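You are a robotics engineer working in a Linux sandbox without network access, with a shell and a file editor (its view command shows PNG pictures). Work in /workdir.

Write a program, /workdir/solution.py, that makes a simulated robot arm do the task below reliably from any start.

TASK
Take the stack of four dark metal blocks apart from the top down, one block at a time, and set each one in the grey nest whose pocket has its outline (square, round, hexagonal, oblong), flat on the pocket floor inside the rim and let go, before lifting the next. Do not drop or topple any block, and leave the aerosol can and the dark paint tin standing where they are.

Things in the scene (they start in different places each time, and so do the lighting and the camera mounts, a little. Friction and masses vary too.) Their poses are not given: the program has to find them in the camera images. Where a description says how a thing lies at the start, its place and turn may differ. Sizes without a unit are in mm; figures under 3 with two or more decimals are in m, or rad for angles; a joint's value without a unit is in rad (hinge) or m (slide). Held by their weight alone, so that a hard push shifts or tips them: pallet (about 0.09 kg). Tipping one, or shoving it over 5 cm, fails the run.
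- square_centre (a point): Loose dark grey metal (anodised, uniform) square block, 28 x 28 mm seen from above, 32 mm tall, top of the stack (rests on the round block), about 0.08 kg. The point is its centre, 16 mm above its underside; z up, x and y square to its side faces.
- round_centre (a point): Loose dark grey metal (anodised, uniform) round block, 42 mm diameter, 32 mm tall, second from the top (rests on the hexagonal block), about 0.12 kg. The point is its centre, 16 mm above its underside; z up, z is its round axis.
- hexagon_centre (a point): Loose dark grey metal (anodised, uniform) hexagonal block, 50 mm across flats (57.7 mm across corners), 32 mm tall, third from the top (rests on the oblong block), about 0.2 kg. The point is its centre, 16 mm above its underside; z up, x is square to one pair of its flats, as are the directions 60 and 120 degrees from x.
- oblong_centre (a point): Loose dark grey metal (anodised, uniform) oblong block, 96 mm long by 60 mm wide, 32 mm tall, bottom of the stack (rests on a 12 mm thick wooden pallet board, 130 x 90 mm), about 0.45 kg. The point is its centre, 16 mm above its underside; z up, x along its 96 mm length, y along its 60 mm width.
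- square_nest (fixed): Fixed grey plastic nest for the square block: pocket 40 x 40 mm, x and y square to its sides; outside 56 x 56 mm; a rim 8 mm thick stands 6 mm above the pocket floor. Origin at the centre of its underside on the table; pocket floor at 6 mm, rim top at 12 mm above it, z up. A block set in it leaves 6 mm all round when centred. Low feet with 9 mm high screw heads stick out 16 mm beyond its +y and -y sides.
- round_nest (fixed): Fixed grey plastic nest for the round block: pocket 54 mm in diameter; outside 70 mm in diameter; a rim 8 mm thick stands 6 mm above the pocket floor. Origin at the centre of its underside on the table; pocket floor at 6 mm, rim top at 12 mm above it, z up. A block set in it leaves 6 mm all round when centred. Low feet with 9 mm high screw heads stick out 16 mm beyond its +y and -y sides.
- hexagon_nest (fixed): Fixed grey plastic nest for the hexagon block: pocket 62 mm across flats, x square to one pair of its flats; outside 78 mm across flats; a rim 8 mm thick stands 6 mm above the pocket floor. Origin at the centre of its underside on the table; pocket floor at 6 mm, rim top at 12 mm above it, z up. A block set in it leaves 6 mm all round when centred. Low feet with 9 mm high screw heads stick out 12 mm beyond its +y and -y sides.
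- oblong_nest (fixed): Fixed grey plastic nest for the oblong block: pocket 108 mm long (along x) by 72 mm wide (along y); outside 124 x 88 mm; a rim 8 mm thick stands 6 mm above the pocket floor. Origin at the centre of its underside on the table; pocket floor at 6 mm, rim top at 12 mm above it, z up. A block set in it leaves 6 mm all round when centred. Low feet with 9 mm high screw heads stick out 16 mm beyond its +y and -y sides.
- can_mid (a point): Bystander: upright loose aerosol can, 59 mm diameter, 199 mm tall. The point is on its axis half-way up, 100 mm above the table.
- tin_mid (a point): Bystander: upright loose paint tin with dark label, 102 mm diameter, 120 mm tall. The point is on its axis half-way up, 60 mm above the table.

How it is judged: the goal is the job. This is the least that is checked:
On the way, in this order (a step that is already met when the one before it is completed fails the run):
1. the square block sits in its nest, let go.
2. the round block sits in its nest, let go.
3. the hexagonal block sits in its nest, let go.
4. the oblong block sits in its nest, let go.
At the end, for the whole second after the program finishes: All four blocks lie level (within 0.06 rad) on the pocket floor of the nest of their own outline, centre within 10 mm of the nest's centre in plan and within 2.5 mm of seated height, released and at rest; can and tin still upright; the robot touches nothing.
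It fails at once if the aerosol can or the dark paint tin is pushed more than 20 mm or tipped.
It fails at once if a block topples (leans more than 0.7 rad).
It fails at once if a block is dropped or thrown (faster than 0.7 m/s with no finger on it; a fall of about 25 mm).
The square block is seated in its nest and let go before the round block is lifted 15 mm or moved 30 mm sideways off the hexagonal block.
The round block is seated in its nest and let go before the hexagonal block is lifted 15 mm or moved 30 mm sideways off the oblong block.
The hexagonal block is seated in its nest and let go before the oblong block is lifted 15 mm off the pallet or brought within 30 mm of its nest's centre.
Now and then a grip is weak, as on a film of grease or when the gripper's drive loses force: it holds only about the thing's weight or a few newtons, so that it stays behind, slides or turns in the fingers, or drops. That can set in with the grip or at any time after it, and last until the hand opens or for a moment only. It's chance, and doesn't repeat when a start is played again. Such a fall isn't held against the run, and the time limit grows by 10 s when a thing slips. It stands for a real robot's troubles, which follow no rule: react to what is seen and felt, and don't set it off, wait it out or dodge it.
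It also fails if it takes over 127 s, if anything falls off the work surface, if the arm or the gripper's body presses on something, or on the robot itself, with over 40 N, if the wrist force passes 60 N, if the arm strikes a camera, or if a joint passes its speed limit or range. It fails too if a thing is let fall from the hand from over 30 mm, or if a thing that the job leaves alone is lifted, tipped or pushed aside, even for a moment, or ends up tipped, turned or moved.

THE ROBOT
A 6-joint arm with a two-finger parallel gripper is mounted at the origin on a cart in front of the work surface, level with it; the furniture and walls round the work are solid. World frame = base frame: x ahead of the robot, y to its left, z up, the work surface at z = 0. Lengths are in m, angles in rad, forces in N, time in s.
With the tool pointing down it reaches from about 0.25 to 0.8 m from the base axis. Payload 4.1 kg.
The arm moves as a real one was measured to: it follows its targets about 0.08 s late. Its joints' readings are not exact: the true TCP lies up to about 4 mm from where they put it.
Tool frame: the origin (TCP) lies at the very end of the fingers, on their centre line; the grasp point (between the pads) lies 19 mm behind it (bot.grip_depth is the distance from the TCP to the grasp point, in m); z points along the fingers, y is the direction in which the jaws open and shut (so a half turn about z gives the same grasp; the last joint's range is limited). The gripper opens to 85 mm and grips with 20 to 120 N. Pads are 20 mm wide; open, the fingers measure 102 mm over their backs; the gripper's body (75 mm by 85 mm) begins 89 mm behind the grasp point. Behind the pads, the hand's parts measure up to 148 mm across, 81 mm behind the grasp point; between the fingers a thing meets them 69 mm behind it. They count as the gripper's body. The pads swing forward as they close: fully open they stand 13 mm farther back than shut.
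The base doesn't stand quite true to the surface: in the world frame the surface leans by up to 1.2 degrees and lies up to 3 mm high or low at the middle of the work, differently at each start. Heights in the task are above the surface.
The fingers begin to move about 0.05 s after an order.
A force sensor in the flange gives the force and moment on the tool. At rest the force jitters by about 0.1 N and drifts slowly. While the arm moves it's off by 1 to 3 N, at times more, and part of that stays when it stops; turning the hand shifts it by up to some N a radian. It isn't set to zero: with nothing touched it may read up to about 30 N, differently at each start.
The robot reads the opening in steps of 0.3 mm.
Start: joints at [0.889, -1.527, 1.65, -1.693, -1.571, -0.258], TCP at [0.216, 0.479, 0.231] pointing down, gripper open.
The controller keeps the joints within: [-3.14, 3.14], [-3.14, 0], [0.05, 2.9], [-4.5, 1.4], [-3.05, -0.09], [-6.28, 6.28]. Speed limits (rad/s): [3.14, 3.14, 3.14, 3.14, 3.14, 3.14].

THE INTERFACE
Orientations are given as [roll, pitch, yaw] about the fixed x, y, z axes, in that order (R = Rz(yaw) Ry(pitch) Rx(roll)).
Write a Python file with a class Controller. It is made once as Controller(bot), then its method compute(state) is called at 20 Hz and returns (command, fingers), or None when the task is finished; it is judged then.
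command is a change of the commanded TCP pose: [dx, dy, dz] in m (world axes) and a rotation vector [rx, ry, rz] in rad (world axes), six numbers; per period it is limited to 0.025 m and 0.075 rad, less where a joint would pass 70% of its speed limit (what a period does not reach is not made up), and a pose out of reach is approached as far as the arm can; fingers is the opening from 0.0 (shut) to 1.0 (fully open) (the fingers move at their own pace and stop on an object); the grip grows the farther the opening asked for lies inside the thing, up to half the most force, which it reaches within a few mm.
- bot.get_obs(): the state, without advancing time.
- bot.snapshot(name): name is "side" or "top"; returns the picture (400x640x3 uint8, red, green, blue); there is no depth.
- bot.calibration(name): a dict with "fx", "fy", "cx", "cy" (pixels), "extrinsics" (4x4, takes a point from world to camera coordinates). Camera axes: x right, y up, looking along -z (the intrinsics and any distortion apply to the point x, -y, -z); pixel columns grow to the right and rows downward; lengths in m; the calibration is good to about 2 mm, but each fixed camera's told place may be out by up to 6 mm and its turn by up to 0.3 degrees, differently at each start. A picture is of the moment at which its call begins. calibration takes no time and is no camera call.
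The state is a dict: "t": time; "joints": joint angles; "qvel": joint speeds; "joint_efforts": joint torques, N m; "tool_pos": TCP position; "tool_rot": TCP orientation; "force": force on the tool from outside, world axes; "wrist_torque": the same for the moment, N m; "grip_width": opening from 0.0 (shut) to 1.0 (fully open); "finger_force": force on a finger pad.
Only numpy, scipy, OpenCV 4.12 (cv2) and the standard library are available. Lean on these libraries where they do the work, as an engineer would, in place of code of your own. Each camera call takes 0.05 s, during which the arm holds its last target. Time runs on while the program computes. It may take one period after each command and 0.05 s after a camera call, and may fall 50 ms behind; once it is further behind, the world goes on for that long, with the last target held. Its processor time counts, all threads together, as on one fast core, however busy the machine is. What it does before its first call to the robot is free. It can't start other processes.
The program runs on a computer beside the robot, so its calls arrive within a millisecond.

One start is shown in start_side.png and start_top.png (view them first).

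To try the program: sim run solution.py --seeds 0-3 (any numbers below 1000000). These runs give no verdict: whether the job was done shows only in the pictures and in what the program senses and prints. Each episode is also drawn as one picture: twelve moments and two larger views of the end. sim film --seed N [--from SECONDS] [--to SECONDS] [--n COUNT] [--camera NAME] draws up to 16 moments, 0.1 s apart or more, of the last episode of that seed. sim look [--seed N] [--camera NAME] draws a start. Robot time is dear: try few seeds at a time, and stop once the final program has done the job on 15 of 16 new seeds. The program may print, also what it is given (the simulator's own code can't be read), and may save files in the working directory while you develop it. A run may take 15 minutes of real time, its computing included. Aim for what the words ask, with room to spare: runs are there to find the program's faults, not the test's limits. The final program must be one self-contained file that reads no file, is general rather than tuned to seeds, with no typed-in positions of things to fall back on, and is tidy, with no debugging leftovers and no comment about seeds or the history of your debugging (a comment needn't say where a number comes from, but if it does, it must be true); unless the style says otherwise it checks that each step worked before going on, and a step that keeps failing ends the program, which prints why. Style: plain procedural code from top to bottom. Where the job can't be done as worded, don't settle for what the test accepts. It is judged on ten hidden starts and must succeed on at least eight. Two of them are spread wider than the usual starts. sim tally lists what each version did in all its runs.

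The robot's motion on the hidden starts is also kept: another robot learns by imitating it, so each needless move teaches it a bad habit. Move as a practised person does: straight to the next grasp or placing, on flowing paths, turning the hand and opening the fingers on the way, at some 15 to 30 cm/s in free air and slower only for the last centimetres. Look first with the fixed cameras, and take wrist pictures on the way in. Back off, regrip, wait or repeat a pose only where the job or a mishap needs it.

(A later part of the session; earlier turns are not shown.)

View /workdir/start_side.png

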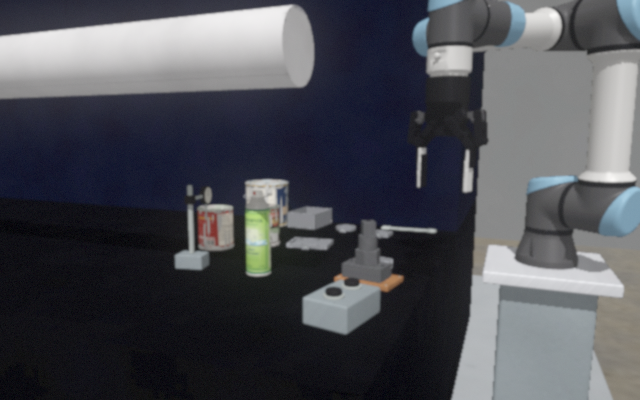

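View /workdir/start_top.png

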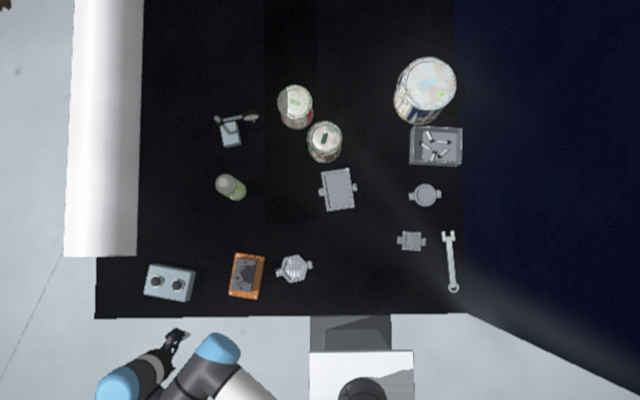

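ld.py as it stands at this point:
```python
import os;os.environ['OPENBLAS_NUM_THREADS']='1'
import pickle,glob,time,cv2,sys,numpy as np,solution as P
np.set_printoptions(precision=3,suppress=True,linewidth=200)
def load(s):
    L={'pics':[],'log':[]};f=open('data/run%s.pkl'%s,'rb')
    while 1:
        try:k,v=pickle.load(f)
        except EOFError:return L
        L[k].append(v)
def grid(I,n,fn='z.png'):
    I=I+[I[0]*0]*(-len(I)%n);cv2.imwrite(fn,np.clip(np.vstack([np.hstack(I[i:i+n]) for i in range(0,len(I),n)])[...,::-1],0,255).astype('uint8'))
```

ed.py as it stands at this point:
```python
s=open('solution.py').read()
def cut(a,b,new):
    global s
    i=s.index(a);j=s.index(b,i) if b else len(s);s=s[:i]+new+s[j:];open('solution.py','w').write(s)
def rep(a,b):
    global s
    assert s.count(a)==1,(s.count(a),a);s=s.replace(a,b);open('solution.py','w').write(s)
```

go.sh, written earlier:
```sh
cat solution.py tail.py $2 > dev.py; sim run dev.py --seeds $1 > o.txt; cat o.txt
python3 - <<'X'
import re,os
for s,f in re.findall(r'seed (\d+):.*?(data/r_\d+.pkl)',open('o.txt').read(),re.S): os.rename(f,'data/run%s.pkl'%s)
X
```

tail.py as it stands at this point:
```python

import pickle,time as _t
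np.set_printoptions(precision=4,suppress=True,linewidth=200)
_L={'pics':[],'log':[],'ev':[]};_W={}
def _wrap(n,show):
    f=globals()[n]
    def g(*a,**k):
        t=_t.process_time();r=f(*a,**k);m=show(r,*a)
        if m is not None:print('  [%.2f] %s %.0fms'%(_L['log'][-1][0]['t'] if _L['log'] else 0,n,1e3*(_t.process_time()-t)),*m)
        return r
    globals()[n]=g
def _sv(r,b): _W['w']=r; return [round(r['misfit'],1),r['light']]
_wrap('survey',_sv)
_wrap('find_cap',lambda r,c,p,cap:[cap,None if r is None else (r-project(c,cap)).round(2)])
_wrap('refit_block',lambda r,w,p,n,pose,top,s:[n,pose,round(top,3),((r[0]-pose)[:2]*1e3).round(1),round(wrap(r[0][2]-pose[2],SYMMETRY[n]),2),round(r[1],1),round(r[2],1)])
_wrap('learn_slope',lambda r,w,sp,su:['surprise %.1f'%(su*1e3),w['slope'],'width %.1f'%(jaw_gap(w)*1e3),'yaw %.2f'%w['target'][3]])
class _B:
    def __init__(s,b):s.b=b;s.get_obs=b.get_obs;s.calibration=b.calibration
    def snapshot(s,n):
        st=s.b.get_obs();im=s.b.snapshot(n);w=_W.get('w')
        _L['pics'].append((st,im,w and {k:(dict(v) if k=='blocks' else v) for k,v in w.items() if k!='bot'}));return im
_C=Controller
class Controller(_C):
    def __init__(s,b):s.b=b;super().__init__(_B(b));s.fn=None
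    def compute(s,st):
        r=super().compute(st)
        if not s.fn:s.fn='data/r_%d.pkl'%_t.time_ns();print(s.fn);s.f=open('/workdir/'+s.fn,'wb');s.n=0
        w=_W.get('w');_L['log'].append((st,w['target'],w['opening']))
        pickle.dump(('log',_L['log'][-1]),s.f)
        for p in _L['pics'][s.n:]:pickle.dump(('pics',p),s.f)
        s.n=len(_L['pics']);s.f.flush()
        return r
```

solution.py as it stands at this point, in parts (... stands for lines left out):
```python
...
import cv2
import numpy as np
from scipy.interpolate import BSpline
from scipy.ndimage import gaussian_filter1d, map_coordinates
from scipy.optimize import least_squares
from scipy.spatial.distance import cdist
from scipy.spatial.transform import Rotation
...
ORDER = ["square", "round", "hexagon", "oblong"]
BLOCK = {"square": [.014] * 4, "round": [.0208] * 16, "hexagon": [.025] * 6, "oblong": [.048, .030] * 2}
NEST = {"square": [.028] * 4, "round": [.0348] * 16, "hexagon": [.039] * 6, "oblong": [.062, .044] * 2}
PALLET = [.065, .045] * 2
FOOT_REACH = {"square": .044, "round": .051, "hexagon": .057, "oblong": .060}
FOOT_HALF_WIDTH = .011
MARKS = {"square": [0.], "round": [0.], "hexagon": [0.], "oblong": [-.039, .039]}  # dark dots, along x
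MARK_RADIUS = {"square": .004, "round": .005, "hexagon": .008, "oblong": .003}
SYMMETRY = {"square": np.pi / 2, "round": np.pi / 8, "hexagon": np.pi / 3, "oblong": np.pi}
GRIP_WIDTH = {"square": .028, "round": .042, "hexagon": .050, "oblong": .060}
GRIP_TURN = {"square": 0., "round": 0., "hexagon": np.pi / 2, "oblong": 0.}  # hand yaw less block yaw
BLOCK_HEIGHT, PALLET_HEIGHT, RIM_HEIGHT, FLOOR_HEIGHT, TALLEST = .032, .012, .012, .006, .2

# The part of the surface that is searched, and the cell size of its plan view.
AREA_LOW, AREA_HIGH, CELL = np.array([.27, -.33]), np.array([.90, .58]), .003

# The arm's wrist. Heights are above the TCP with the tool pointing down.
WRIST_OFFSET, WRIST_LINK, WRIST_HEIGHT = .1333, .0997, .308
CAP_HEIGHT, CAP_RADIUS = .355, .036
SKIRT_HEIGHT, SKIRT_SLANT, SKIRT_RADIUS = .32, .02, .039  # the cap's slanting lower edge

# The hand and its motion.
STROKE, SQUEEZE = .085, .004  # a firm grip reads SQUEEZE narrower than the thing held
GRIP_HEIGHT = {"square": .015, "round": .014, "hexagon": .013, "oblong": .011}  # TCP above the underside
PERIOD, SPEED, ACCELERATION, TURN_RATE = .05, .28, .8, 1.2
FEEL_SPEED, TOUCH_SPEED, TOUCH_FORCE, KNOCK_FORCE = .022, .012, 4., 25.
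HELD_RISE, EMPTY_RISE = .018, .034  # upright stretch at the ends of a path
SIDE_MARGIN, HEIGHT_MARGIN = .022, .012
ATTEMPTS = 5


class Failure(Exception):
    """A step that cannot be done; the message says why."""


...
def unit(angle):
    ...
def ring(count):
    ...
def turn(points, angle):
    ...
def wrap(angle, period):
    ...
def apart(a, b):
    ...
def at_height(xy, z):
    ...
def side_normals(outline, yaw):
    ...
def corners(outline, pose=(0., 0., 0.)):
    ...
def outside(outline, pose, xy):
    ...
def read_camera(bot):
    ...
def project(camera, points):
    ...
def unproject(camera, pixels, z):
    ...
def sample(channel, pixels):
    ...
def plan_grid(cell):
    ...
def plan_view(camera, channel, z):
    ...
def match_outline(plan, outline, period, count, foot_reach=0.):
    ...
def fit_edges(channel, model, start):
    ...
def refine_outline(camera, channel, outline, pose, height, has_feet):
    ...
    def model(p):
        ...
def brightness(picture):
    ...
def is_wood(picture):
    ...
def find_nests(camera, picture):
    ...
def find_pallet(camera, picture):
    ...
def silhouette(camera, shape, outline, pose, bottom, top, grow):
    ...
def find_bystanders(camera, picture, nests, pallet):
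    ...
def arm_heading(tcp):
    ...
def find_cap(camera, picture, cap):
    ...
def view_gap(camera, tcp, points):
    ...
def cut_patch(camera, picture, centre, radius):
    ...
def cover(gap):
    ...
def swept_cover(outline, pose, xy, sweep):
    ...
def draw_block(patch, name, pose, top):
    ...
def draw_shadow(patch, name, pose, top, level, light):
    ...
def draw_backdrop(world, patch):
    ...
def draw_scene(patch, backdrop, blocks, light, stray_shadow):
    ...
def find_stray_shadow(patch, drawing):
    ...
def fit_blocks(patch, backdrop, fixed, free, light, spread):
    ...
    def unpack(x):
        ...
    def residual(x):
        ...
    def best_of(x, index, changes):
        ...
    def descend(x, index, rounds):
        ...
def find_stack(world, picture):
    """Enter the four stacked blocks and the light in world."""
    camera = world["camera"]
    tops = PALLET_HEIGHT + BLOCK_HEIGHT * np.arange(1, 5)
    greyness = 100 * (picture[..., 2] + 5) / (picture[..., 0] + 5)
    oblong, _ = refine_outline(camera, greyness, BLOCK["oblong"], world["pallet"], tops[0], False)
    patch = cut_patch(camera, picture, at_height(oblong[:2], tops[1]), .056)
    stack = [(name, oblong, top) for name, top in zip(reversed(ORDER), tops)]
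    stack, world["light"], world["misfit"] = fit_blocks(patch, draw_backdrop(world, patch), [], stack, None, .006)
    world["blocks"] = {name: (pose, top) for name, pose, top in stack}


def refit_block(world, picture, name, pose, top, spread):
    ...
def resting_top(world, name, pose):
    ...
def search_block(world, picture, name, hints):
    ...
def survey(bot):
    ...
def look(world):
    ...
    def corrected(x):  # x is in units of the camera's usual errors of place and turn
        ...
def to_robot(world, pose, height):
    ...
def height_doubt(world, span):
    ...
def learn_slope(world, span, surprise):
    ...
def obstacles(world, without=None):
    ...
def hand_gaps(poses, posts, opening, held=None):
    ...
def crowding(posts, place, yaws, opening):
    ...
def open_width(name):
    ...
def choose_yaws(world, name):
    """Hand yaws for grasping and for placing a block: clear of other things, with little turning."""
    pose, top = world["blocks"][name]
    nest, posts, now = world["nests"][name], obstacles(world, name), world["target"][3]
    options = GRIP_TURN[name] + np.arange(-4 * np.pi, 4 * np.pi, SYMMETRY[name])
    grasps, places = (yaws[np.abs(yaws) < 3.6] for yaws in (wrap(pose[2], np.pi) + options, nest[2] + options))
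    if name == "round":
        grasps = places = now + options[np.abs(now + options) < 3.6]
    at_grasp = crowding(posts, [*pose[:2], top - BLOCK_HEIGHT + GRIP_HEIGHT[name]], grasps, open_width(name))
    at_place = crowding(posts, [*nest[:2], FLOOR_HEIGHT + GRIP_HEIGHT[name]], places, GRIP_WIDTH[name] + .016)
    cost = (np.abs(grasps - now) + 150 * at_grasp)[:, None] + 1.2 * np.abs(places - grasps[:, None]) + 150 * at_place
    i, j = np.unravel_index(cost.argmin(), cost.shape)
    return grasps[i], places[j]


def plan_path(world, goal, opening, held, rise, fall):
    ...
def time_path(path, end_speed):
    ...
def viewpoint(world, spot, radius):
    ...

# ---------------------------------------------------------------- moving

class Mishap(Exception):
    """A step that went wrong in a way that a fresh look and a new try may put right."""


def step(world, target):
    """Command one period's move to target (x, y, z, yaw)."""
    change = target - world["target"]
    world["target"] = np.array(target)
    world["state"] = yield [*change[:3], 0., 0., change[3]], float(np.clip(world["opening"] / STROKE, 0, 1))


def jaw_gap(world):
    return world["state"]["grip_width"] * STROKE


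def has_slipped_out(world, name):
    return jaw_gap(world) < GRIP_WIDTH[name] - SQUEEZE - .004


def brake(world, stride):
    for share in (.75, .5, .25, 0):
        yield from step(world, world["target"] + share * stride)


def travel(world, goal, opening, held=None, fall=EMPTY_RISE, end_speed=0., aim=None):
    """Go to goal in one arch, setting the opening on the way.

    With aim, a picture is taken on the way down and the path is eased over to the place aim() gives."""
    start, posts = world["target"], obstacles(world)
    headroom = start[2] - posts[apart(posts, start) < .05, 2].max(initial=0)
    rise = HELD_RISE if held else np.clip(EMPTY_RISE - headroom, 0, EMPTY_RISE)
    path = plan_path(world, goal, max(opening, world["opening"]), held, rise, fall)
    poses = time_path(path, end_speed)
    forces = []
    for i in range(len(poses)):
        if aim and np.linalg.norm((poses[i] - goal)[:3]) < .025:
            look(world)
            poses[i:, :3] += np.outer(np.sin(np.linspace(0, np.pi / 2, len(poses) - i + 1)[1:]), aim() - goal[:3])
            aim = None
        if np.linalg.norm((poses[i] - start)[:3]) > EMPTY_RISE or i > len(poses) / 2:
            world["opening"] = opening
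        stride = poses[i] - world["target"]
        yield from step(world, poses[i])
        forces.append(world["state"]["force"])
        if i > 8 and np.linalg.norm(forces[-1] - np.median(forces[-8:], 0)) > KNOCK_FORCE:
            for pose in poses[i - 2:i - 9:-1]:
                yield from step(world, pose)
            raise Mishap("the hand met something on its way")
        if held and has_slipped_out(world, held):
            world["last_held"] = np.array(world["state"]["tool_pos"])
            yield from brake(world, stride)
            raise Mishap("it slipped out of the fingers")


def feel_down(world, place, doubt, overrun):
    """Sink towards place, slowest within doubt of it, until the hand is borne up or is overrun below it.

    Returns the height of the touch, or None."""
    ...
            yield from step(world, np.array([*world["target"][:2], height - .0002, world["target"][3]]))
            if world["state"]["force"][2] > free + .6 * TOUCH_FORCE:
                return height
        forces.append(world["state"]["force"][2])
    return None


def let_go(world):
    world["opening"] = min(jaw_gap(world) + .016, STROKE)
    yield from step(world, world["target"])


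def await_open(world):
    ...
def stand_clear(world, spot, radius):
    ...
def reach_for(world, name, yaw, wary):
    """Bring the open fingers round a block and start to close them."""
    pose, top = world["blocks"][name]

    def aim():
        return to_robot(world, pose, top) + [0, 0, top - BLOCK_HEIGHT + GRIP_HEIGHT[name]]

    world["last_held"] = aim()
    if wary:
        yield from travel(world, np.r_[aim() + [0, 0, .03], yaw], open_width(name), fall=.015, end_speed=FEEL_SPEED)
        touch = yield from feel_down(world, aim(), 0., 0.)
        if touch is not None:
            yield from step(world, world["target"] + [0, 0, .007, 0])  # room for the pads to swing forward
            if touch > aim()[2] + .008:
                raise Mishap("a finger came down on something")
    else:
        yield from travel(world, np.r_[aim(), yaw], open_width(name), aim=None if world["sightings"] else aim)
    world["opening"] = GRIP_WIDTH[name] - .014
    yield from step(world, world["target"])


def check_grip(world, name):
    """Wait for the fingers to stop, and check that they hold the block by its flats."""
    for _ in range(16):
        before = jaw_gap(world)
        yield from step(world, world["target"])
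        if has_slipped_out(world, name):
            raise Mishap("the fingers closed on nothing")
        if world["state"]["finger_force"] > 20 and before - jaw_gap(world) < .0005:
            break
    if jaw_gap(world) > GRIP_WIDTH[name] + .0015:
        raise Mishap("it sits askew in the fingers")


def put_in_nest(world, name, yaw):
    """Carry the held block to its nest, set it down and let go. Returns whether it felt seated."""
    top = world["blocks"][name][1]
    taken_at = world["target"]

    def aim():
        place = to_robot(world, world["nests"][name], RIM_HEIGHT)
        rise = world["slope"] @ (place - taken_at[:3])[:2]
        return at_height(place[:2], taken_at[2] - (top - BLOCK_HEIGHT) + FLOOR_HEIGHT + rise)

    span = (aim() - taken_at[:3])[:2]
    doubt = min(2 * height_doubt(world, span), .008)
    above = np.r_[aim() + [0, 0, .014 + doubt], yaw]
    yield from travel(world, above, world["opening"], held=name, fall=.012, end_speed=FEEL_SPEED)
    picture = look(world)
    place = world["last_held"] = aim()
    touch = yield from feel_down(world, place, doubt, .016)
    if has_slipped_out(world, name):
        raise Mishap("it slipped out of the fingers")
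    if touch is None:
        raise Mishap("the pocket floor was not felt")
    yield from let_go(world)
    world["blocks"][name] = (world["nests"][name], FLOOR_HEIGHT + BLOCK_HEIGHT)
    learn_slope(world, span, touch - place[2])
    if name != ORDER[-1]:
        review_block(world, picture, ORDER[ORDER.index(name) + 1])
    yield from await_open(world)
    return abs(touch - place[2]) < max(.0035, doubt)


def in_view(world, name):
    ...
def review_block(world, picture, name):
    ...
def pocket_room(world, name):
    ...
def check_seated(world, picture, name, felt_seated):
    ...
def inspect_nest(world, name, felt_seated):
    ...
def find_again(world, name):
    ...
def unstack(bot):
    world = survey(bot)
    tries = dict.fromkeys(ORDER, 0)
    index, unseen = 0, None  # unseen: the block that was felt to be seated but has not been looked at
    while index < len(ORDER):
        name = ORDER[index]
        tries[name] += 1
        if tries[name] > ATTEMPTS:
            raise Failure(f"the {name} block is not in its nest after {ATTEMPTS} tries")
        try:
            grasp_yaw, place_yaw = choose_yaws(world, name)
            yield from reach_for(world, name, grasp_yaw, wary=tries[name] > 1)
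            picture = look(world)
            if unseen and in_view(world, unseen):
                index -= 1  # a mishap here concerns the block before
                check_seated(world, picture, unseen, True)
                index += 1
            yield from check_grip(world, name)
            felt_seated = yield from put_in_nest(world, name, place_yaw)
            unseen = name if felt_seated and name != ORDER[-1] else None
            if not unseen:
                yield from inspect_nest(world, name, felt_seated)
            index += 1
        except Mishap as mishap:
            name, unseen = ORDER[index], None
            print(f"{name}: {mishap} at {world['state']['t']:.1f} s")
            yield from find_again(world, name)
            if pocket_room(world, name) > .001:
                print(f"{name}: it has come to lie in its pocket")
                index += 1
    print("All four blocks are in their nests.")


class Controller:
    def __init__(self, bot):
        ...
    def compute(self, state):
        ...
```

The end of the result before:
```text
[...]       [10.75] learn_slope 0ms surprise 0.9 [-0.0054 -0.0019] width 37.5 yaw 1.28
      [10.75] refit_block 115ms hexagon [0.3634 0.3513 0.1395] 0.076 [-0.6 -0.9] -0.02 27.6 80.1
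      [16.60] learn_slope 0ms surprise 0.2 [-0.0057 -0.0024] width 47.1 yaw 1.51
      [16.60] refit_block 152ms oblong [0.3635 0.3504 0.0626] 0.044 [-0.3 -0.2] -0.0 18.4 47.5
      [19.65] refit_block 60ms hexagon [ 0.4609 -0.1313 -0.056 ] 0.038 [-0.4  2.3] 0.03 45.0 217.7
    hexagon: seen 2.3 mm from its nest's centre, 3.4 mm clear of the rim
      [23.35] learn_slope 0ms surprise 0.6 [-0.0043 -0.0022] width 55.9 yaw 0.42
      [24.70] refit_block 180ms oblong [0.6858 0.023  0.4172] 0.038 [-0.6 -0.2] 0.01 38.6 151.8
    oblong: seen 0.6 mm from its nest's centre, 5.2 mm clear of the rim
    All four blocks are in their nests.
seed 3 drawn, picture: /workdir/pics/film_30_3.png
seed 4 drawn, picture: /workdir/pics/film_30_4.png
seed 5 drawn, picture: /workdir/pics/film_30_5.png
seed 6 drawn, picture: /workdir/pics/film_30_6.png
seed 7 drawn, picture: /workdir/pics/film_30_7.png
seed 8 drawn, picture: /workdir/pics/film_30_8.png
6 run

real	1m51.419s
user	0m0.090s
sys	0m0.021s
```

```bash
cd /workdir; cat > t5.py <<'E'
from ld import *
from scipy.spatial.transform import Rotation
X=[];Y=[];per=[]
for s in sys.argv[1:]:
    x=[];y=[]
    for st,im,w in load(s)['pics']:
        if not w:continue
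        c=w['camera'];cap=st['tool_pos']-Rotation.from_euler('xyz',st['tool_rot']).apply([0,0,P.CAP_HEIGHT]);px=P.find_cap(w['corrected_camera'],np.float32(im),cap)
        if px is None:print('none',s,cap);continue
        x.append(cap[:2]-c['eye'][:2]);y.append((P.unproject(c,px,cap[2])-cap[:2])*1e3)
    x=np.array(x);y=np.array(y);A=np.c_[np.ones(len(x)),x];k=np.linalg.lstsq(A,y)[0];per.append(k.ravel());print(s,k.ravel().round(1),(y-A@k).std().round(2))
print('offx offy dx/x dy/x dx/y dy/y',np.mean(per,0),np.std(per,0)/len(per)**.5)
E
python3 t5.py 0 1 2 3 4 5 6 7 8
cat > t6.py <<'E'
from ld import *
L=load(sys.argv[1])['log']
for (a,_,_),(s,c,o) in zip(L,L[1:]):
    if float(sys.argv[2])<s['t']<float(sys.argv[3]):print('%.2f'%s['t'],(s['tool_pos']*1e3).round(1),'v%3d'%(np.linalg.norm(s['tool_pos']-a['tool_pos'])/(s['t']-a['t'])*1e3),'%.0f %.1f F%.1f'%(o*1e3,s['grip_width']*85,s['finger_force']),(s['force']-L[0][0]['force']).round(1))
E
python3 t6.py 7 7.6 12.5; sim tally
```

```text
0 [ 2.1  1.7  4.6 -1.1  2.4  2. ] 0.27
1 [-5.   6.8  3.4  1.8 -1.  -0.8] 0.27
2 [ 2.1  2.4 12.4  1.8  1.8  4.5] 0.34
3 [-1.4 -2.9  6.9  1.8 -3.1  4.2] 0.28
4 [-6.   3.3  1.7 -1.5  4.1 -2.7] 0.53
5 [-2.4  1.8  6.2 -6.8  1.3 -1.3] 0.39
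6 [-2.1 -0.6 12.7  3.8 -2.5  6.1] 0.51
7 [-1.6 -0.1  9.1  8.3 -2.   1.6] 0.27
8 [-2.5 -0.7  9.1 -2.9  1.9  0.7] 0.44
offx offy dx/x dy/x dx/y dy/y [-1.877  1.312  7.348  0.578  0.321  1.587] [0.859 0.886 1.204 1.353 0.794 0.923]
7.64 [480.9   8.  141.2] v273 72 71.9 F0.0 [ 1.   1.  -0.3]
7.69 [469.9   0.6 141.9] v266 72 71.9 F0.0 [-0.1  1.9 -0.3]
7.74 [459.7  -6.4 141.8] v247 72 71.9 F0.0 [-0.   0.3 -0.5]
7.79 [450.8 -12.5 141. ] v216 72 71.9 F0.0 [-0.3  0.1  0.3]
7.84 [443.4 -17.4 139.4] v180 72 71.9 F0.0 [-0.4 -0.4 -0.2]
7.89 [437.8 -21.2 136.9] v143 72 71.9 F0.0 [-0.9  0.3  0.9]
7.94 [434.  -23.8 133.5] v115 72 71.9 F0.0 [-0.6  0.2  1. ]
7.99 [431.7 -25.4 128.9] v108 72 71.9 F0.0 [-1.1 -0.5  2.2]
8.04 [430.5 -26.3 122.8] v124 72 71.9 F0.0 [-0.3 -0.   1. ]
8.09 [429.9 -26.6 116. ] v136 72 71.9 F0.0 [-0.8  0.3  0.1]
8.14 [429.7 -26.6 109.4] v131 72 71.9 F0.0 [-0.4  0.6  0.1]
8.19 [429.6 -26.6 103.8] v113 72 71.9 F0.0 [-0.9  0.6 -0.2]
8.24 [429.5 -26.6  99.1] v 93 72 71.9 F0.0 [-0.2 -0.1 -0.3]
8.29 [429.5 -26.5  95.2] v 78 72 71.9 F0.0 [ 0.1 -0.6 -0.4]
8.34 [429.5 -26.5  92. ] v 62 72 71.9 F0.0 [ 0.2  0.4 -0.1]
8.39 [429.5 -26.5  89.6] v 48 28 71.9 F0.0 [-0.8  0.8 -0.3]
8.44 [429.5 -26.6  88.2] v 29 28 71.9 F0.0 [0.  0.8 0.1]
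8.54 [429.6 -26.6  87.4] v  7 28 58.7 F0.0 [-0.1  0.2  0.4]
8.59 [429.6 -26.5  87.4] v  0 28 51.2 F0.0 [-0.   0.3  0.4]
8.64 [429.6 -26.6  87.4] v  1 28 43.7 F1.4 [-3.3  1.2  3. ]
8.69 [430.1 -26.8  88. ] v 14 28 37.5 F60.8 [-3.   0.9 18.4]
8.74 [430.2 -26.8  88.1] v  4 28 37.5 F60.0 [-0.7  0.6 10.5]
8.79 [430.1 -26.8  88.2] v  2 28 37.5 F59.9 [0.5 0.4 3.2]
8.84 [429.6 -26.5  88.8] v 15 28 37.5 F60.4 [-0.4  0.4 -2.4]
8.89 [429.3 -26.5  90.9] v 42 28 37.5 F60.4 [-0.1  0.4 -3. ]
8.94 [429.3 -26.5  94.7] v 77 28 40.4 F20.5 [-0.9  0.4 -1.7]
8.99 [429.4 -26.4  99.7] v 99 28 40.6 F16.0 [-0.2  0.8 -1.7]
9.04 [429.8 -26.  104.7] v100 28 40.6 F16.0 [-0.5  0.1 -0.7]
9.09 [430.5 -24.8 108.7] v 86 28 40.6 F16.0 [-0.6 -0.3 -1.4]
9.14 [432.  -22.1 111.8] v 85 28 40.1 F20.1 [-0.1 -0.8 -1. ]
9.19 [434.2 -17.6 113.7] v108 28 40.1 F20.8 [-0.4 -0.5 -1.4]
9.24 [437.4 -11.2 115.1] v144 28 40.1 F20.9 [-0.9 -1.1 -1.3]
9.29 [441.5  -3.  115.7] v184 28 40.1 F21.0 [-0.7 -1.  -1.5]
9.34 [446.4   6.8 115.6] v219 28 40.1 F21.0 [-0.3 -1.  -1.1]
9.39 [451.9  18.  114.8] v248 28 40.1 F21.0 [-0.9  0.4 -1. ]
9.44 [457.7  29.8 113.3] v265 28 40.1 F21.0 [-1.  -0.9 -1. ]
9.49 [463.6  41.7 111.1] v269 28 40.1 F21.0 [-0.7 -0.1 -0.4]
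9.54 [469.4  53.7 108.2] v271 28 40.1 F21.0 [-0.   0.7 -1.3]
9.59 [475.2  65.5 105. ] v272 28 40.1 F21.0 [-0.9  1.1 -1.3]
9.64 [481.   77.3 101.3] v271 28 40.1 F21.0 [-0.5  1.  -0.3]
9.69 [486.7  88.9  97.3] v271 28 40.1 F21.0 [-0.5  0.6 -0.9]
9.74 [492.5 100.4  93. ] v272 28 40.1 F21.0 [-0.5  0.1 -1. ]
9.79 [498.1 111.8  88.1] v271 28 40.1 F21.0 [-0.2  0.7 -1.1]
9.84 [503.5 122.9  82.7] v268 28 40.1 F21.0 [-0.1  0.7 -0.7]
9.89 [508.6 133.3  77.1] v258 28 40.1 F21.0 [ 0.5  0.8 -1.1]
9.94 [513.1 142.6  71.6] v234 28 40.1 F21.0 [ 0.1  0.5 -0.9]
9.99 [516.9 150.6  66.5] v203 28 40.1 F21.0 [ 0.5  1.3 -1.4]
10.04 [520.1 157.   61.9] v170 28 40.1 F21.0 [-0.1  1.3 -1.6]
10.09 [522.4 161.9  57.6] v137 28 40.1 F21.0 [ 0.   0.9 -1.5]
10.14 [524.  165.2  53.7] v107 28 40.1 F21.0 [-0.2  1.3 -1.4]
10.19 [524.9 166.9  49.9] v 85 28 40.1 F21.0 [-0.4  0.8 -1.1]
10.24 [525.2 167.6  46.2] v 74 28 40.1 F21.0 [ 0.   0.9 -1.1]
10.29 [525.2 167.7  43. ] v 64 28 40.1 F21.0 [-0.4  1.2 -1.1]
10.34 [525.2 167.7  40.3] v 54 28 40.1 F21.0 [-0.7  0.4 -1.4]
10.44 [525.2 167.6  37.3] v 29 28 40.1 F21.0 [-0.7  0.7 -0.9]
10.49 [525.4 167.5  36.5] v 16 28 40.1 F21.0 [-0.3  0.7 -0.9]
10.54 [525.4 167.5  35.5] v 20 28 40.1 F21.0 [-0.6  0.4 -0.4]
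10.59 [525.4 167.4  34.5] v 21 28 40.1 F21.0 [-0.1  0.8 -0.6]
10.64 [525.4 167.4  33.3] v 22 28 40.1 F21.0 [-0.3  0.4 -0.6]
10.69 [525.5 167.4  32.3] v 21 28 40.1 F21.0 [-0.4  0.6 -0.6]
10.74 [525.5 167.4  31.2] v 22 28 40.1 F21.0 [-0.4  0.5 -0.8]
10.79 [525.4 167.4  30. ] v 22 28 40.1 F21.0 [-0.2  0.2 -0.6]
10.84 [525.4 167.4  28.9] v 22 28 40.1 F21.0 [-0.7  0.5 -0.6]
10.89 [525.4 167.3  27.9] v 21 28 40.1 F21.0 [-0.5  0.7 -0.9]
10.94 [525.5 167.4  26.8] v 21 28 40.1 F21.0 [ 0.   0.5 -0.9]
10.99 [525.4 167.3  25.7] v 21 28 40.1 F21.0 [ 0.1  0.7 -0.9]
11.04 [525.5 167.3  24.6] v 22 28 40.1 F21.0 [-0.6  0.9 -1.1]
11.09 [525.4 167.3  23.5] v 21 28 40.1 F21.0 [-0.1  0.2 -1.5]
11.14 [525.4 167.4  22.7] v 16 28 40.1 F21.0 [ 0.2  0.5 -1.7]
11.19 [525.4 167.4  22. ] v 13 28 40.1 F21.0 [-0.3  0.8 -0.8]
11.24 [525.5 167.4  21.6] v  9 28 40.1 F21.3 [-0.9  0.3  2.8]
11.29 [525.6 167.4  21.1] v 10 28 40.1 F21.6 [-0.8  0.1  2.5]
11.34 [525.6 167.4  20.5] v 11 28 40.1 F21.9 [-0.6  0.4  3.2]
11.39 [525.6 167.4  19.9] v 10 28 40.1 F22.2 [-0.5  0.8  2.7]
11.44 [525.6 167.4  19.3] v 12 28 40.1 F22.5 [-1.   0.3  2.7]
11.49 [525.6 167.4  18.7] v 12 28 40.1 F22.8 [-0.7  0.7  2.9]
11.54 [525.6 167.4  18.1] v 11 28 40.1 F23.1 [-1.   0.4  2.7]
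11.59 [525.6 167.4  17.6] v 11 28 40.1 F23.4 [-1.1  0.1  2.8]
11.64 [525.6 167.4  16.9] v 12 28 40.1 F23.8 [-0.6  0.7  3.5]
11.69 [525.6 167.4  16.4] v 11 28 40.1 F24.1 [-1.3  0.6  3.1]
11.74 [525.6 167.4  15.7] v 12 28 40.1 F24.4 [-1.4  0.2  2.9]
11.79 [525.7 167.4  15.2] v 11 28 40.1 F24.7 [-0.6  0.3  2.7]
11.84 [525.6 167.4  14.6] v 12 28 40.4 F21.2 [-0.7  0.2  2.6]
11.89 [525.7 167.4  14. ] v 11 28 40.4 F21.4 [-1.2  0.9  2.3]
11.94 [525.9 167.4  13.6] v  8 28 40.6 F22.8 [-1.6  0.1 10.6]
11.99 [526.2 167.4  13.5] v  7 57 40.6 F21.3 [-0.5  0.5 10.4]
12.04 [526.1 167.4  13.7] v  4 57 40.6 F17.7 [0.  0.6 3. ]
12.09 [525.7 167.4  13.5] v  7 57 46.6 F0.0 [-0.2  0.3  0.5]
12.14 [525.6 167.4  13.4] v  3 57 54.1 F0.0 [-0.4  0.5  0.2]
12.19 [525.4 167.4  13.5] v  3 57 56.7 F0.0 [0.1 0.1 0. ]
12.24 [525.4 167.3  14.5] v 20 57 56.7 F0.0 [ 0.   0.7 -0.7]
12.29 [525.3 167.3  16.9] v 47 57 56.7 F0.0 [-0.2  0.3 -1.4]
12.34 [525.3 167.3  21.1] v 84 57 56.7 F0.0 [-0.6  0.8 -1.5]
12.39 [525.2 167.3  27.2] v121 57 56.7 F0.0 [-0.6  1.  -1.2]
12.44 [525.2 167.4  35.1] v157 57 56.7 F0.0 [-1.1  0.1 -1.4]
12.49 [525.3 167.6  44.2] v181 57 56.7 F0.0 [-0.5  0.5 -0.1]
version 1, cap.py: 2 runs, on seeds 0-1; peak wrist force 0 N, highest fall 0 mm, largest shift of a thing to be left alone 0 mm
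version 2, cap.py: 18 runs, on seeds 2-19; peak wrist force 0 N, highest fall 0 mm, largest shift of a thing to be left alone 0 mm
version 3, ex.py: 1 runs, on seeds 0; peak wrist force 29 N, highest fall 0 mm, largest shift of a thing to be left alone 0 mm
version 4, dev.py: 3 runs, on seeds 0-2; peak wrist force 22 N, highest fall 0 mm, largest shift of a thing to be left alone 0 mm
version 5, dev.py: 6 runs, on seeds 3-8; peak wrist force 24 N, highest fall 0 mm, largest shift of a thing to be left alone 0 mm
The program as it stands hasn't run.
```

```bash
cd /workdir; python3 - <<'E'
from ed import *
rep("= .355, .036","= .359, .036");rep("= .32, .02, .039","= .323, .02, .039")
rep("ATTEMPTS = 5","FIRM_GRIP, ATTEMPTS = 35., 5")
rep('''    cost = (np.abs(grasps - now) + 150 * at_grasp)[:, None] + 1.2 * np.abs(places - grasps[:, None]) + 150 * at_place
''','''    cost = (np.abs(grasps - now) + 150 * at_grasp)[:, None] + 1.2 * np.abs(places - grasps[:, None]) + 150 * at_place
    for after in ORDER[ORDER.index(name) + 1:][:1]:
        cost += .8 * np.abs(wrap(world["blocks"][after][0][2] + GRIP_TURN[after] - places, SYMMETRY[after]))
''')
rep('''def step(world''','''class WeakGrip(Mishap):
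    """The grip is weak while the block is still at or just over the place it is taken from."""


def step(world''')
rep("(poses[i] - goal)[:3]) < .025","(poses[i] - goal)[:3]) < EMPTY_RISE")
rep('''            raise Mishap("it slipped out of the fingers")


def feel_down''','''            raise Mishap("it slipped out of the fingers")
        if held and not grip_is_firm(world) and apart(poses[i], start) < min(.015, apart(poses[i], goal)):
            yield from brake(world, stride / 2)
            raise WeakGrip("the grip went weak")


def feel_down''')
rep("def brake(",'''def grip_is_firm(world):
    return world["state"]["finger_force"] > FIRM_GRIP


def brake(''')
rep('''    world["opening"] = GRIP_WIDTH[name] - .014
    yield from step(world, world["target"])
''','''    yield from close_on(world, name)
''')
rep("def let_go(",'''def close_on(world, name):
    world["opening"] = GRIP_WIDTH[name] - .014
    yield from step(world, world["target"])


def let_go(''')
rep('''        if world["state"]["finger_force"] > 20 and before - jaw_gap(world) < .0005:
            break
''','''        if grip_is_firm(world) and before - jaw_gap(world) < .0005:
            break
    else:
        raise WeakGrip("the grip is weak")
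''')
rep("for _ in range(16):\n        before","for _ in range(12):\n        before")
rep('''def put_in_nest(''','''def regrip(world, name, grasp):
    """Set a weakly held block back where it was taken, open the fingers and close them anew."""
    if world["target"][2] > grasp[2]:
        above = np.array([*grasp[:2], world["target"][2], grasp[3]])
        for pose in np.linspace(world["target"], above, 2 + int(apart(above, world["target"]) / .004))[1:]:
            yield from step(world, pose)
        yield from feel_down(world, grasp[:3], .003, 0.)
    if has_slipped_out(world, name):
        raise Mishap("it slipped out of the fingers")
    yield from let_go(world)
    yield from await_open(world)
    if (yield from feel_down(world, grasp[:3], 0., 0.)) is not None:
        raise Mishap("a finger came down on something")
    yield from close_on(world, name)


def move_block(world, name, yaw):
    """Take the block between the closing fingers to its nest. Returns whether it felt seated."""
    grasp = world["target"]
    for _ in range(3):
        try:
            yield from check_grip(world, name)
            return (yield from put_in_nest(world, name, yaw))
        except WeakGrip as mishap:
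            print(f"{name}: {mishap} at {world['state']['t']:.1f} s")
            yield from regrip(world, name, grasp)
    raise Mishap("the grip stays weak")


def put_in_nest(''')
rep('''            yield from check_grip(world, name)
            felt_seated = yield from put_in_nest(world, name, place_yaw)''','''            felt_seated = yield from move_block(world, name, place_yaw)''')
rep('taken_at = world["target"]','taken_at = np.array(world["state"]["tool_pos"])')
import ed;ed.s=ed.s.replace("taken_at[:3]","taken_at")
rep('stack, world["light"], world["misfit"] =','stack, world["light"], _ =')
E
sed -i "s/round(r\['misfit'\],1),//" tail.py
cat > inj.py <<'E'
_C2=Controller
class Controller(_C2):
    def compute(s,st):
        r=super().compute(st)
        if r is None:return r
        w=_W['w']
        if not hasattr(s,'plan'):
            g=np.random.default_rng(int(w['pallet'][0]*200));s.plan={n:g.uniform(0,1) for n in g.choice(ORDER,2,replace=False)};s.k=0;print('INJ',s.plan)
        for n,fr in list(s.plan.items()):
            if abs(w['opening']-GRIP_WIDTH[n]+.014)<1e-6 and st['finger_force']>30:
                p=w['blocks'][n][0]
                if apart(st['tool_pos'],p)>.012+fr*(apart(p,w['nests'][n])-.03): s.k=2;s.o=(GRIP_WIDTH[n]+.003)/STROKE;del s.plan[n];print('INJ drop',n,st['t'],st['tool_pos'])
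        if s.k:s.k-=1;return r[0],s.o
        return r
E
bash go.sh 9-12 inj.py | grep -v find_cap
```

```text
seed 9: ran (34.8 s, 1.4 s of it while the program computed)
  peaks (forces smoothed over 0.04 s; joint_speed as a share of its limit): {'wrist_N': 19.32, 'joint_speed': 0.3}
  printed:
      [0.00] survey 1496ms [-0.2824 -0.0481]
    data/r_1799188678839199802.pkl
    INJ {np.str_('round'): 0.8193149187381756, np.str_('hexagon'): 0.29252587464078195}
      [6.41] learn_slope 0ms surprise 1.2 [ 0.0005 -0.004 ] width 24.1 yaw 1.05
      [6.41] refit_block 64ms round [0.4668 0.1729 0.6921] 0.108 [-4.4  0.2] 0.0 12.3 20.7
      [8.66] refit_block 52ms square [ 0.4978 -0.1118 -0.5225] 0.038 [-0.3  0.3] 0.01 36.3 197.9
    square: seen 0.4 mm from its nest's centre, 5.4 mm clear of the rim
    INJ drop round 10.5083 [ 0.6166 -0.0691  0.0816]
    round: it slipped out of the fingers at 11.0 s
      [12.16] refit_block 100ms round [0.4624 0.1731 0.6921] 0.108 [ 1.3 -0.9] 0.0 45.8 38.0
      [12.16] refit_block 68ms round [0.4637 0.1722 0.6921] 0.108 [-1.  0.] 0.0 57.9 44.3
      [12.16] refit_block 56ms round [ 0.657  -0.12   -0.1963] 0.041 [ 6.9 -1.5] 0.0 61.3 224.6
      [12.16] refit_block 48ms round [ 0.6639 -0.1215 -0.1963] 0.041 [ 1.8 -0.7] 0.0 66.3 239.0
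      [16.82] learn_slope 0ms surprise 3.1 [ 0.0005 -0.004 ] width 43.0 yaw 1.44
      [16.82] refit_block 148ms hexagon [0.463  0.1726 1.5014] 0.076 [-1.2 -0.4] 0.0 39.5 72.2
      [19.32] refit_block 72ms round [ 0.6608 -0.121   0.3066] 0.038 [ 1.6 -0.1] 0.0 60.8 257.3
    round: seen 1.6 mm from its nest's centre, 4.4 mm clear of the rim
    INJ drop hexagon 20.3667 [0.4819 0.2269 0.0889]
    hexagon: it slipped out of the fingers at 20.8 s
      [21.92] refit_block 152ms hexagon [0.4617 0.1721 1.506 ] 0.076 [-7.4 -6.8] -0.17 10.5 6.7
      [21.92] refit_block 124ms hexagon [0.4543 0.1654 2.3796] 0.076 [ 0.5 -0.4] 0.11 10.0 5.5
      [21.92] refit_block 124ms hexagon [0.51   0.267  0.3142] 0.032 [-1.2  3.2] 0.02 38.1 229.4
      [21.92] refit_block 80ms hexagon [0.5088 0.2702 0.3349] 0.032 [0. 0.] 0.0 41.2 257.6
      [21.92] refit_block 144ms hexagon [ 0.654  -0.12    0.1047] 0.07 [-1.7  5.8] 0.12 49.4 47.9
      [21.92] refit_block 104ms hexagon [ 0.6523 -0.1142  0.2281] 0.07 [ 0.1 -0.1] 0.02 61.1 59.4
      [21.92] refit_block 132ms hexagon [ 0.495  -0.111   0.1047] 0.07 [0.9 3. ] 0.38 61.0 35.8
      [21.92] refit_block 52ms hexagon [ 0.4959 -0.108   0.4842] 0.07 [0. 0.] 0.0 79.4 41.5
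      [27.31] learn_slope 0ms surprise -0.3 [-0.0007 -0.0043] width 48.4 yaw 0.85
      [29.16] refit_block 60ms hexagon [0.5284 0.3276 0.3286] 0.038 [1.3 2.7] 0.01 47.0 250.2
    hexagon: seen 3.0 mm from its nest's centre, 3.1 mm clear of the rim
      [31.96] learn_slope 0ms surprise 0.6 [-0.0029 -0.0038] width 55.9 yaw 0.41
      [33.31] refit_block 244ms oblong [0.3912 0.3817 0.4068] 0.038 [1.1 1. ] -0.0 29.2 143.5
    oblong: seen 1.5 mm from its nest's centre, 4.5 mm clear of the rim
    All four blocks are in their nests.
seed 10: ran (12.21 s, 0.81 s of it while the program computed)
  peaks (forces smoothed over 0.04 s; joint_speed as a share of its limit): {'wrist_N': 14.84, 'joint_speed': 0.25}
  printed:
      [0.00] survey 1104ms [ 0.0145 -0.0353]
    data/r_1799188678035808539.pkl
    INJ {np.str_('hexagon'): 0.5441690609478287, np.str_('round'): 0.8211472245129906}
      [6.06] learn_slope 0ms surprise 2.4 [-0.0104 -0.0002] width 24.3 yaw 1.37
      [6.06] refit_block 65ms round [0.5727 0.3158 0.2518] 0.108 [ 0.1 -0.4] 0.0 12.7 28.4
    INJ drop round 9.4083 [0.5075 0.1772 0.0811]
    round: it slipped out of the fingers at 9.9 s
    Stopped: the fingers do not open.
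seed 11: ran (39.14 s, 2.29 s of it while the program computed)
  peaks (forces smoothed over 0.04 s; joint_speed as a share of its limit): {'wrist_N': 24.01, 'joint_speed': 0.52}
  printed:
      [0.00] survey 1512ms [-0.5522 -0.4802]
    data/r_1799188678508702424.pkl
    INJ {np.str_('oblong'): 0.2888632416912036, np.str_('hexagon'): 0.042951570694211405}
      [6.92] learn_slope 0ms surprise 0.4 [0.0018 0.001 ] width 23.8 yaw 1.60
      [8.72] refit_block 55ms square [ 0.6364 -0.0564  0.0267] 0.038 [-1.7 -0. ] -0.02 27.5 76.5
    square: seen 1.7 mm from its nest's centre, 4.0 mm clear of the rim
      [13.77] learn_slope 0ms surprise -4.4 [ 0.0049 -0.0065] width 37.3 yaw 1.60
      [13.77] refit_block 82ms hexagon [ 0.5051 -0.1289  0.1216] 0.076 [0.3 0.5] 0.02 21.7 60.7
      [17.07] refit_block 40ms round [0.4933 0.4435 0.0238] 0.038 [-1.  -0.2] 0.0 22.9 116.6
    round: seen 1.0 mm from its nest's centre, 5.0 mm clear of the rim
    INJ drop hexagon 17.9167 [ 0.5171 -0.1089  0.0877]
    hexagon: it slipped out of the fingers at 18.4 s
      [19.47] refit_block 139ms hexagon [ 0.5053 -0.1284  0.1416] 0.076 [-3.  -0.3] 0.07 11.3 6.5
      [19.47] refit_block 119ms hexagon [ 0.5023 -0.1287  0.214 ] 0.076 [0.5 0.8] 0.01 11.8 6.2
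      [19.47] refit_block 123ms hexagon [ 0.519  -0.039   0.1047] 0.032 [-0.5 -2.3] 0.08 27.7 257.0
      [19.47] refit_block 80ms hexagon [ 0.5185 -0.0413  0.1881] 0.032 [0. 0.] 0.0 28.4 312.2
      [19.47] refit_block 155ms hexagon [0.483  0.432  0.3142] 0.07 [7.9 3.8] -0.34 35.1 24.3
      [19.47] refit_block 119ms hexagon [0.4909 0.4358 1.0233] 0.07 [-0.7 -1.6] 0.01 33.9 25.1
      [19.47] refit_block 143ms hexagon [ 0.627  -0.063   0.1047] 0.07 [-1.8 12.4] -0.05 32.5 24.9
      [19.47] refit_block 115ms hexagon [ 0.6252 -0.0506  0.0525] 0.07 [-0.7  1.3] -0.02 39.8 27.0
      [25.38] learn_slope 0ms surprise 0.3 [ 0.0052 -0.0063] width 45.8 yaw 1.91
      [27.73] refit_block 76ms hexagon [0.5571 0.1438 0.3409] 0.038 [-1.6 -1.3] 0.02 38.0 144.5
    hexagon: seen 2.1 mm from its nest's centre, 3.7 mm clear of the rim
    INJ drop oblong 28.775 [ 0.4935 -0.0672  0.0684]
    oblong: it slipped out of the fingers at 29.2 s
      [30.32] refit_block 256ms oblong [ 0.5047 -0.1307  0.1508] 0.044 [5.4 8.1] -0.15 20.4 23.1
      [30.32] refit_block 232ms oblong [ 0.51   -0.1226  3.1472] 0.044 [0.2 0.2] 0.01 21.5 23.3
      [30.32] refit_block 266ms oblong [ 0.465  -0.021  -0.1047] 0.032 [ 0.5 -3.3] -0.08 16.2 198.2
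      [30.32] refit_block 184ms oblong [ 0.4655 -0.0243 -0.186 ] 0.032 [0. 0.] 0.0 17.2 225.3
      [30.32] refit_block 300ms oblong [ 0.498  -0.036  -1.5708] 0.032 [-29.3  11.4] 1.4 18.2 191.8
      [30.32] refit_block 224ms oblong [ 0.4687 -0.0246 -0.1756] 0.032 [-3.2  0.4] -0.01 16.8 225.1
      [30.32] refit_block 292ms oblong [ 0.429  -0.018  -0.1047] 0.032 [24.5 -6.8] -0.07 35.3 197.8
      [30.32] refit_block 224ms oblong [ 0.4535 -0.0248  2.969 ] 0.032 [12.1 -1.2] -0.01 17.6 225.3
      [36.33] learn_slope 0ms surprise 0.3 [ 0.005  -0.0063] width 58.7 yaw 2.91
      [37.68] refit_block 187ms oblong [ 0.4511  0.048  -0.2271] 0.038 [0.2 0.6] 0.0 24.3 53.8
    oblong: seen 0.6 mm from its nest's centre, 5.2 mm clear of the rim
    All four blocks are in their nests.
seed 12: ran (33.27 s, 1.67 s of it while the program computed)
  peaks (forces smoothed over 0.04 s; joint_speed as a share of its limit): {'wrist_N': 11.72, 'joint_speed': 0.26}
  printed:
      [0.00] survey 851ms [ 0.7841 -0.6441]
    data/r_1799188677841087939.pkl
    INJ {np.str_('hexagon'): 0.5323340871013942, np.str_('round'): 0.14904235255381793}
      [7.16] learn_slope 0ms surprise 1.5 [-0.0012 -0.0035] width 24.1 yaw 1.62
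      [7.16] refit_block 68ms round [ 0.6568  0.2236 -0.1484] 0.108 [-0.9  0.2] 0.0 16.5 42.7
      [9.86] refit_block 64ms square [ 0.5212 -0.1556  0.0455] 0.038 [-0.2  1.1] -0.0 40.2 152.8
    square: seen 1.1 mm from its nest's centre, 4.8 mm clear of the rim
    INJ drop round 10.8083 [0.6278 0.1924 0.1168]
    round: it slipped out of the fingers at 11.3 s
      [12.36] refit_block 76ms round [ 0.6558  0.2238 -0.1484] 0.108 [-8.6 -4.6] 0.0 37.4 29.9
      [12.36] refit_block 59ms round [ 0.6472  0.2192 -0.1484] 0.108 [0. 0.] 0.0 54.1 39.8
      [12.36] refit_block 52ms round [ 0.621   0.138  -0.1963] 0.032 [0.2 0.2] 0.0 22.6 165.8
      [12.36] refit_block 36ms round [ 0.6212  0.1382 -0.1963] 0.032 [0. 0.] 0.0 31.6 205.6
      [12.36] refit_block 64ms round [ 0.519  -0.15   -0.1963] 0.07 [-1.3  4.5] 0.0 46.9 40.5
      [12.36] refit_block 40ms round [ 0.5177 -0.1455 -0.1963] 0.07 [0. 0.] 0.0 52.4 44.0
    round: the fingers closed on nothing at 15.8 s
      [17.27] refit_block 60ms round [ 0.6212  0.1382 -0.1963] 0.032 [0.4 0. ] 0.0 22.2 164.8
      [17.27] refit_block 39ms round [ 0.6216  0.1382 -0.1963] 0.032 [-0.2 -0.7] 0.0 30.9 204.7
      [17.27] refit_block 60ms round [ 0.621   0.138  -0.1963] 0.032 [0.6 0.2] 0.0 22.2 164.8
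      [17.27] refit_block 40ms round [ 0.6216  0.1382 -0.1963] 0.032 [-0.2 -0.7] 0.0 30.9 204.7
      [17.27] refit_block 60ms round [ 0.522  -0.15   -0.1963] 0.07 [ 0.3 -2.5] 0.0 57.0 41.2
      [17.27] refit_block 48ms round [ 0.5223 -0.1525 -0.1963] 0.07 [-2.3 -4.3] 0.0 50.9 37.0
    round: the fingers closed on nothing at 20.6 s
      [22.07] refit_block 88ms round [ 0.6214  0.1375 -0.1963] 0.032 [0.3 0.3] 0.0 21.5 164.1
      [22.07] refit_block 64ms round [ 0.6217  0.1378 -0.1963] 0.032 [0. 0.] 0.0 30.4 204.2
      [22.07] refit_block 76ms round [ 0.621   0.138  -0.1963] 0.032 [0.8 0. ] 0.0 21.6 164.1
      [22.07] refit_block 32ms round [ 0.6218  0.138  -0.1963] 0.032 [0. 0.] 0.0 30.5 204.2
      [22.07] refit_block 80ms round [ 0.522  -0.15   -0.1963] 0.07 [ 0.3 -2.5] 0.0 57.2 40.8
      [22.07] refit_block 60ms round [ 0.5223 -0.1525 -0.1963] 0.07 [-3.5 -4.8] 0.0 49.4 37.0
    round: the fingers closed on nothing at 25.5 s
      [26.96] refit_block 48ms round [ 0.6217  0.1378 -0.1963] 0.032 [0. 0.] 0.0 21.9 164.2
      [26.96] refit_block 32ms round [ 0.6217  0.1378 -0.1963] 0.032 [0. 0.] 0.0 31.0 203.3
      [26.96] refit_block 60ms round [ 0.621   0.138  -0.1963] 0.032 [ 0.8 -0.2] 0.0 21.9 164.2
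      [26.96] refit_block 44ms round [ 0.6218  0.1378 -0.1963] 0.032 [0. 0.] 0.0 31.0 203.3
      [26.96] refit_block 84ms round [ 0.522  -0.15   -0.1963] 0.07 [ 0.  -2.8] 0.0 56.7 40.7
      [26.96] refit_block 96ms round [ 0.522  -0.1528 -0.1963] 0.07 [-3.4 -4.5] 0.0 49.4 37.5
    round: the fingers closed on nothing at 30.2 s
      [31.71] refit_block 52ms round [ 0.6218  0.1378 -0.1963] 0.032 [0. 0.] 0.0 22.0 164.2
      [31.71] refit_block 44ms round [ 0.6218  0.1378 -0.1963] 0.032 [ 0.1 -0.1] 0.0 30.5 203.4
      [31.71] refit_block 61ms round [ 0.621   0.138  -0.1963] 0.032 [ 0.1 -0.7] 0.0 22.2 164.2
      [31.71] refit_block 36ms round [ 0.6211  0.1373 -0.1963] 0.032 [0. 0.] 0.0 30.8 203.4
      [31.71] refit_block 68ms round [ 0.522  -0.15   -0.1963] 0.07 [-0.3 -3. ] 0.0 57.2 41.1
      [31.71] refit_block 56ms round [ 0.5217 -0.153  -0.1963] 0.07 [-3.2 -4.3] 0.0 49.6 37.5
    Stopped: the round block is not in its nest after 5 tries.
seed 9 drawn, picture: /workdir/pics/film_34_9.png
seed 10 drawn, picture: /workdir/pics/film_34_10.png
seed 11 drawn, picture: /workdir/pics/film_34_11.png
seed 12 drawn, picture: /workdir/pics/film_34_12.png
4 run
```

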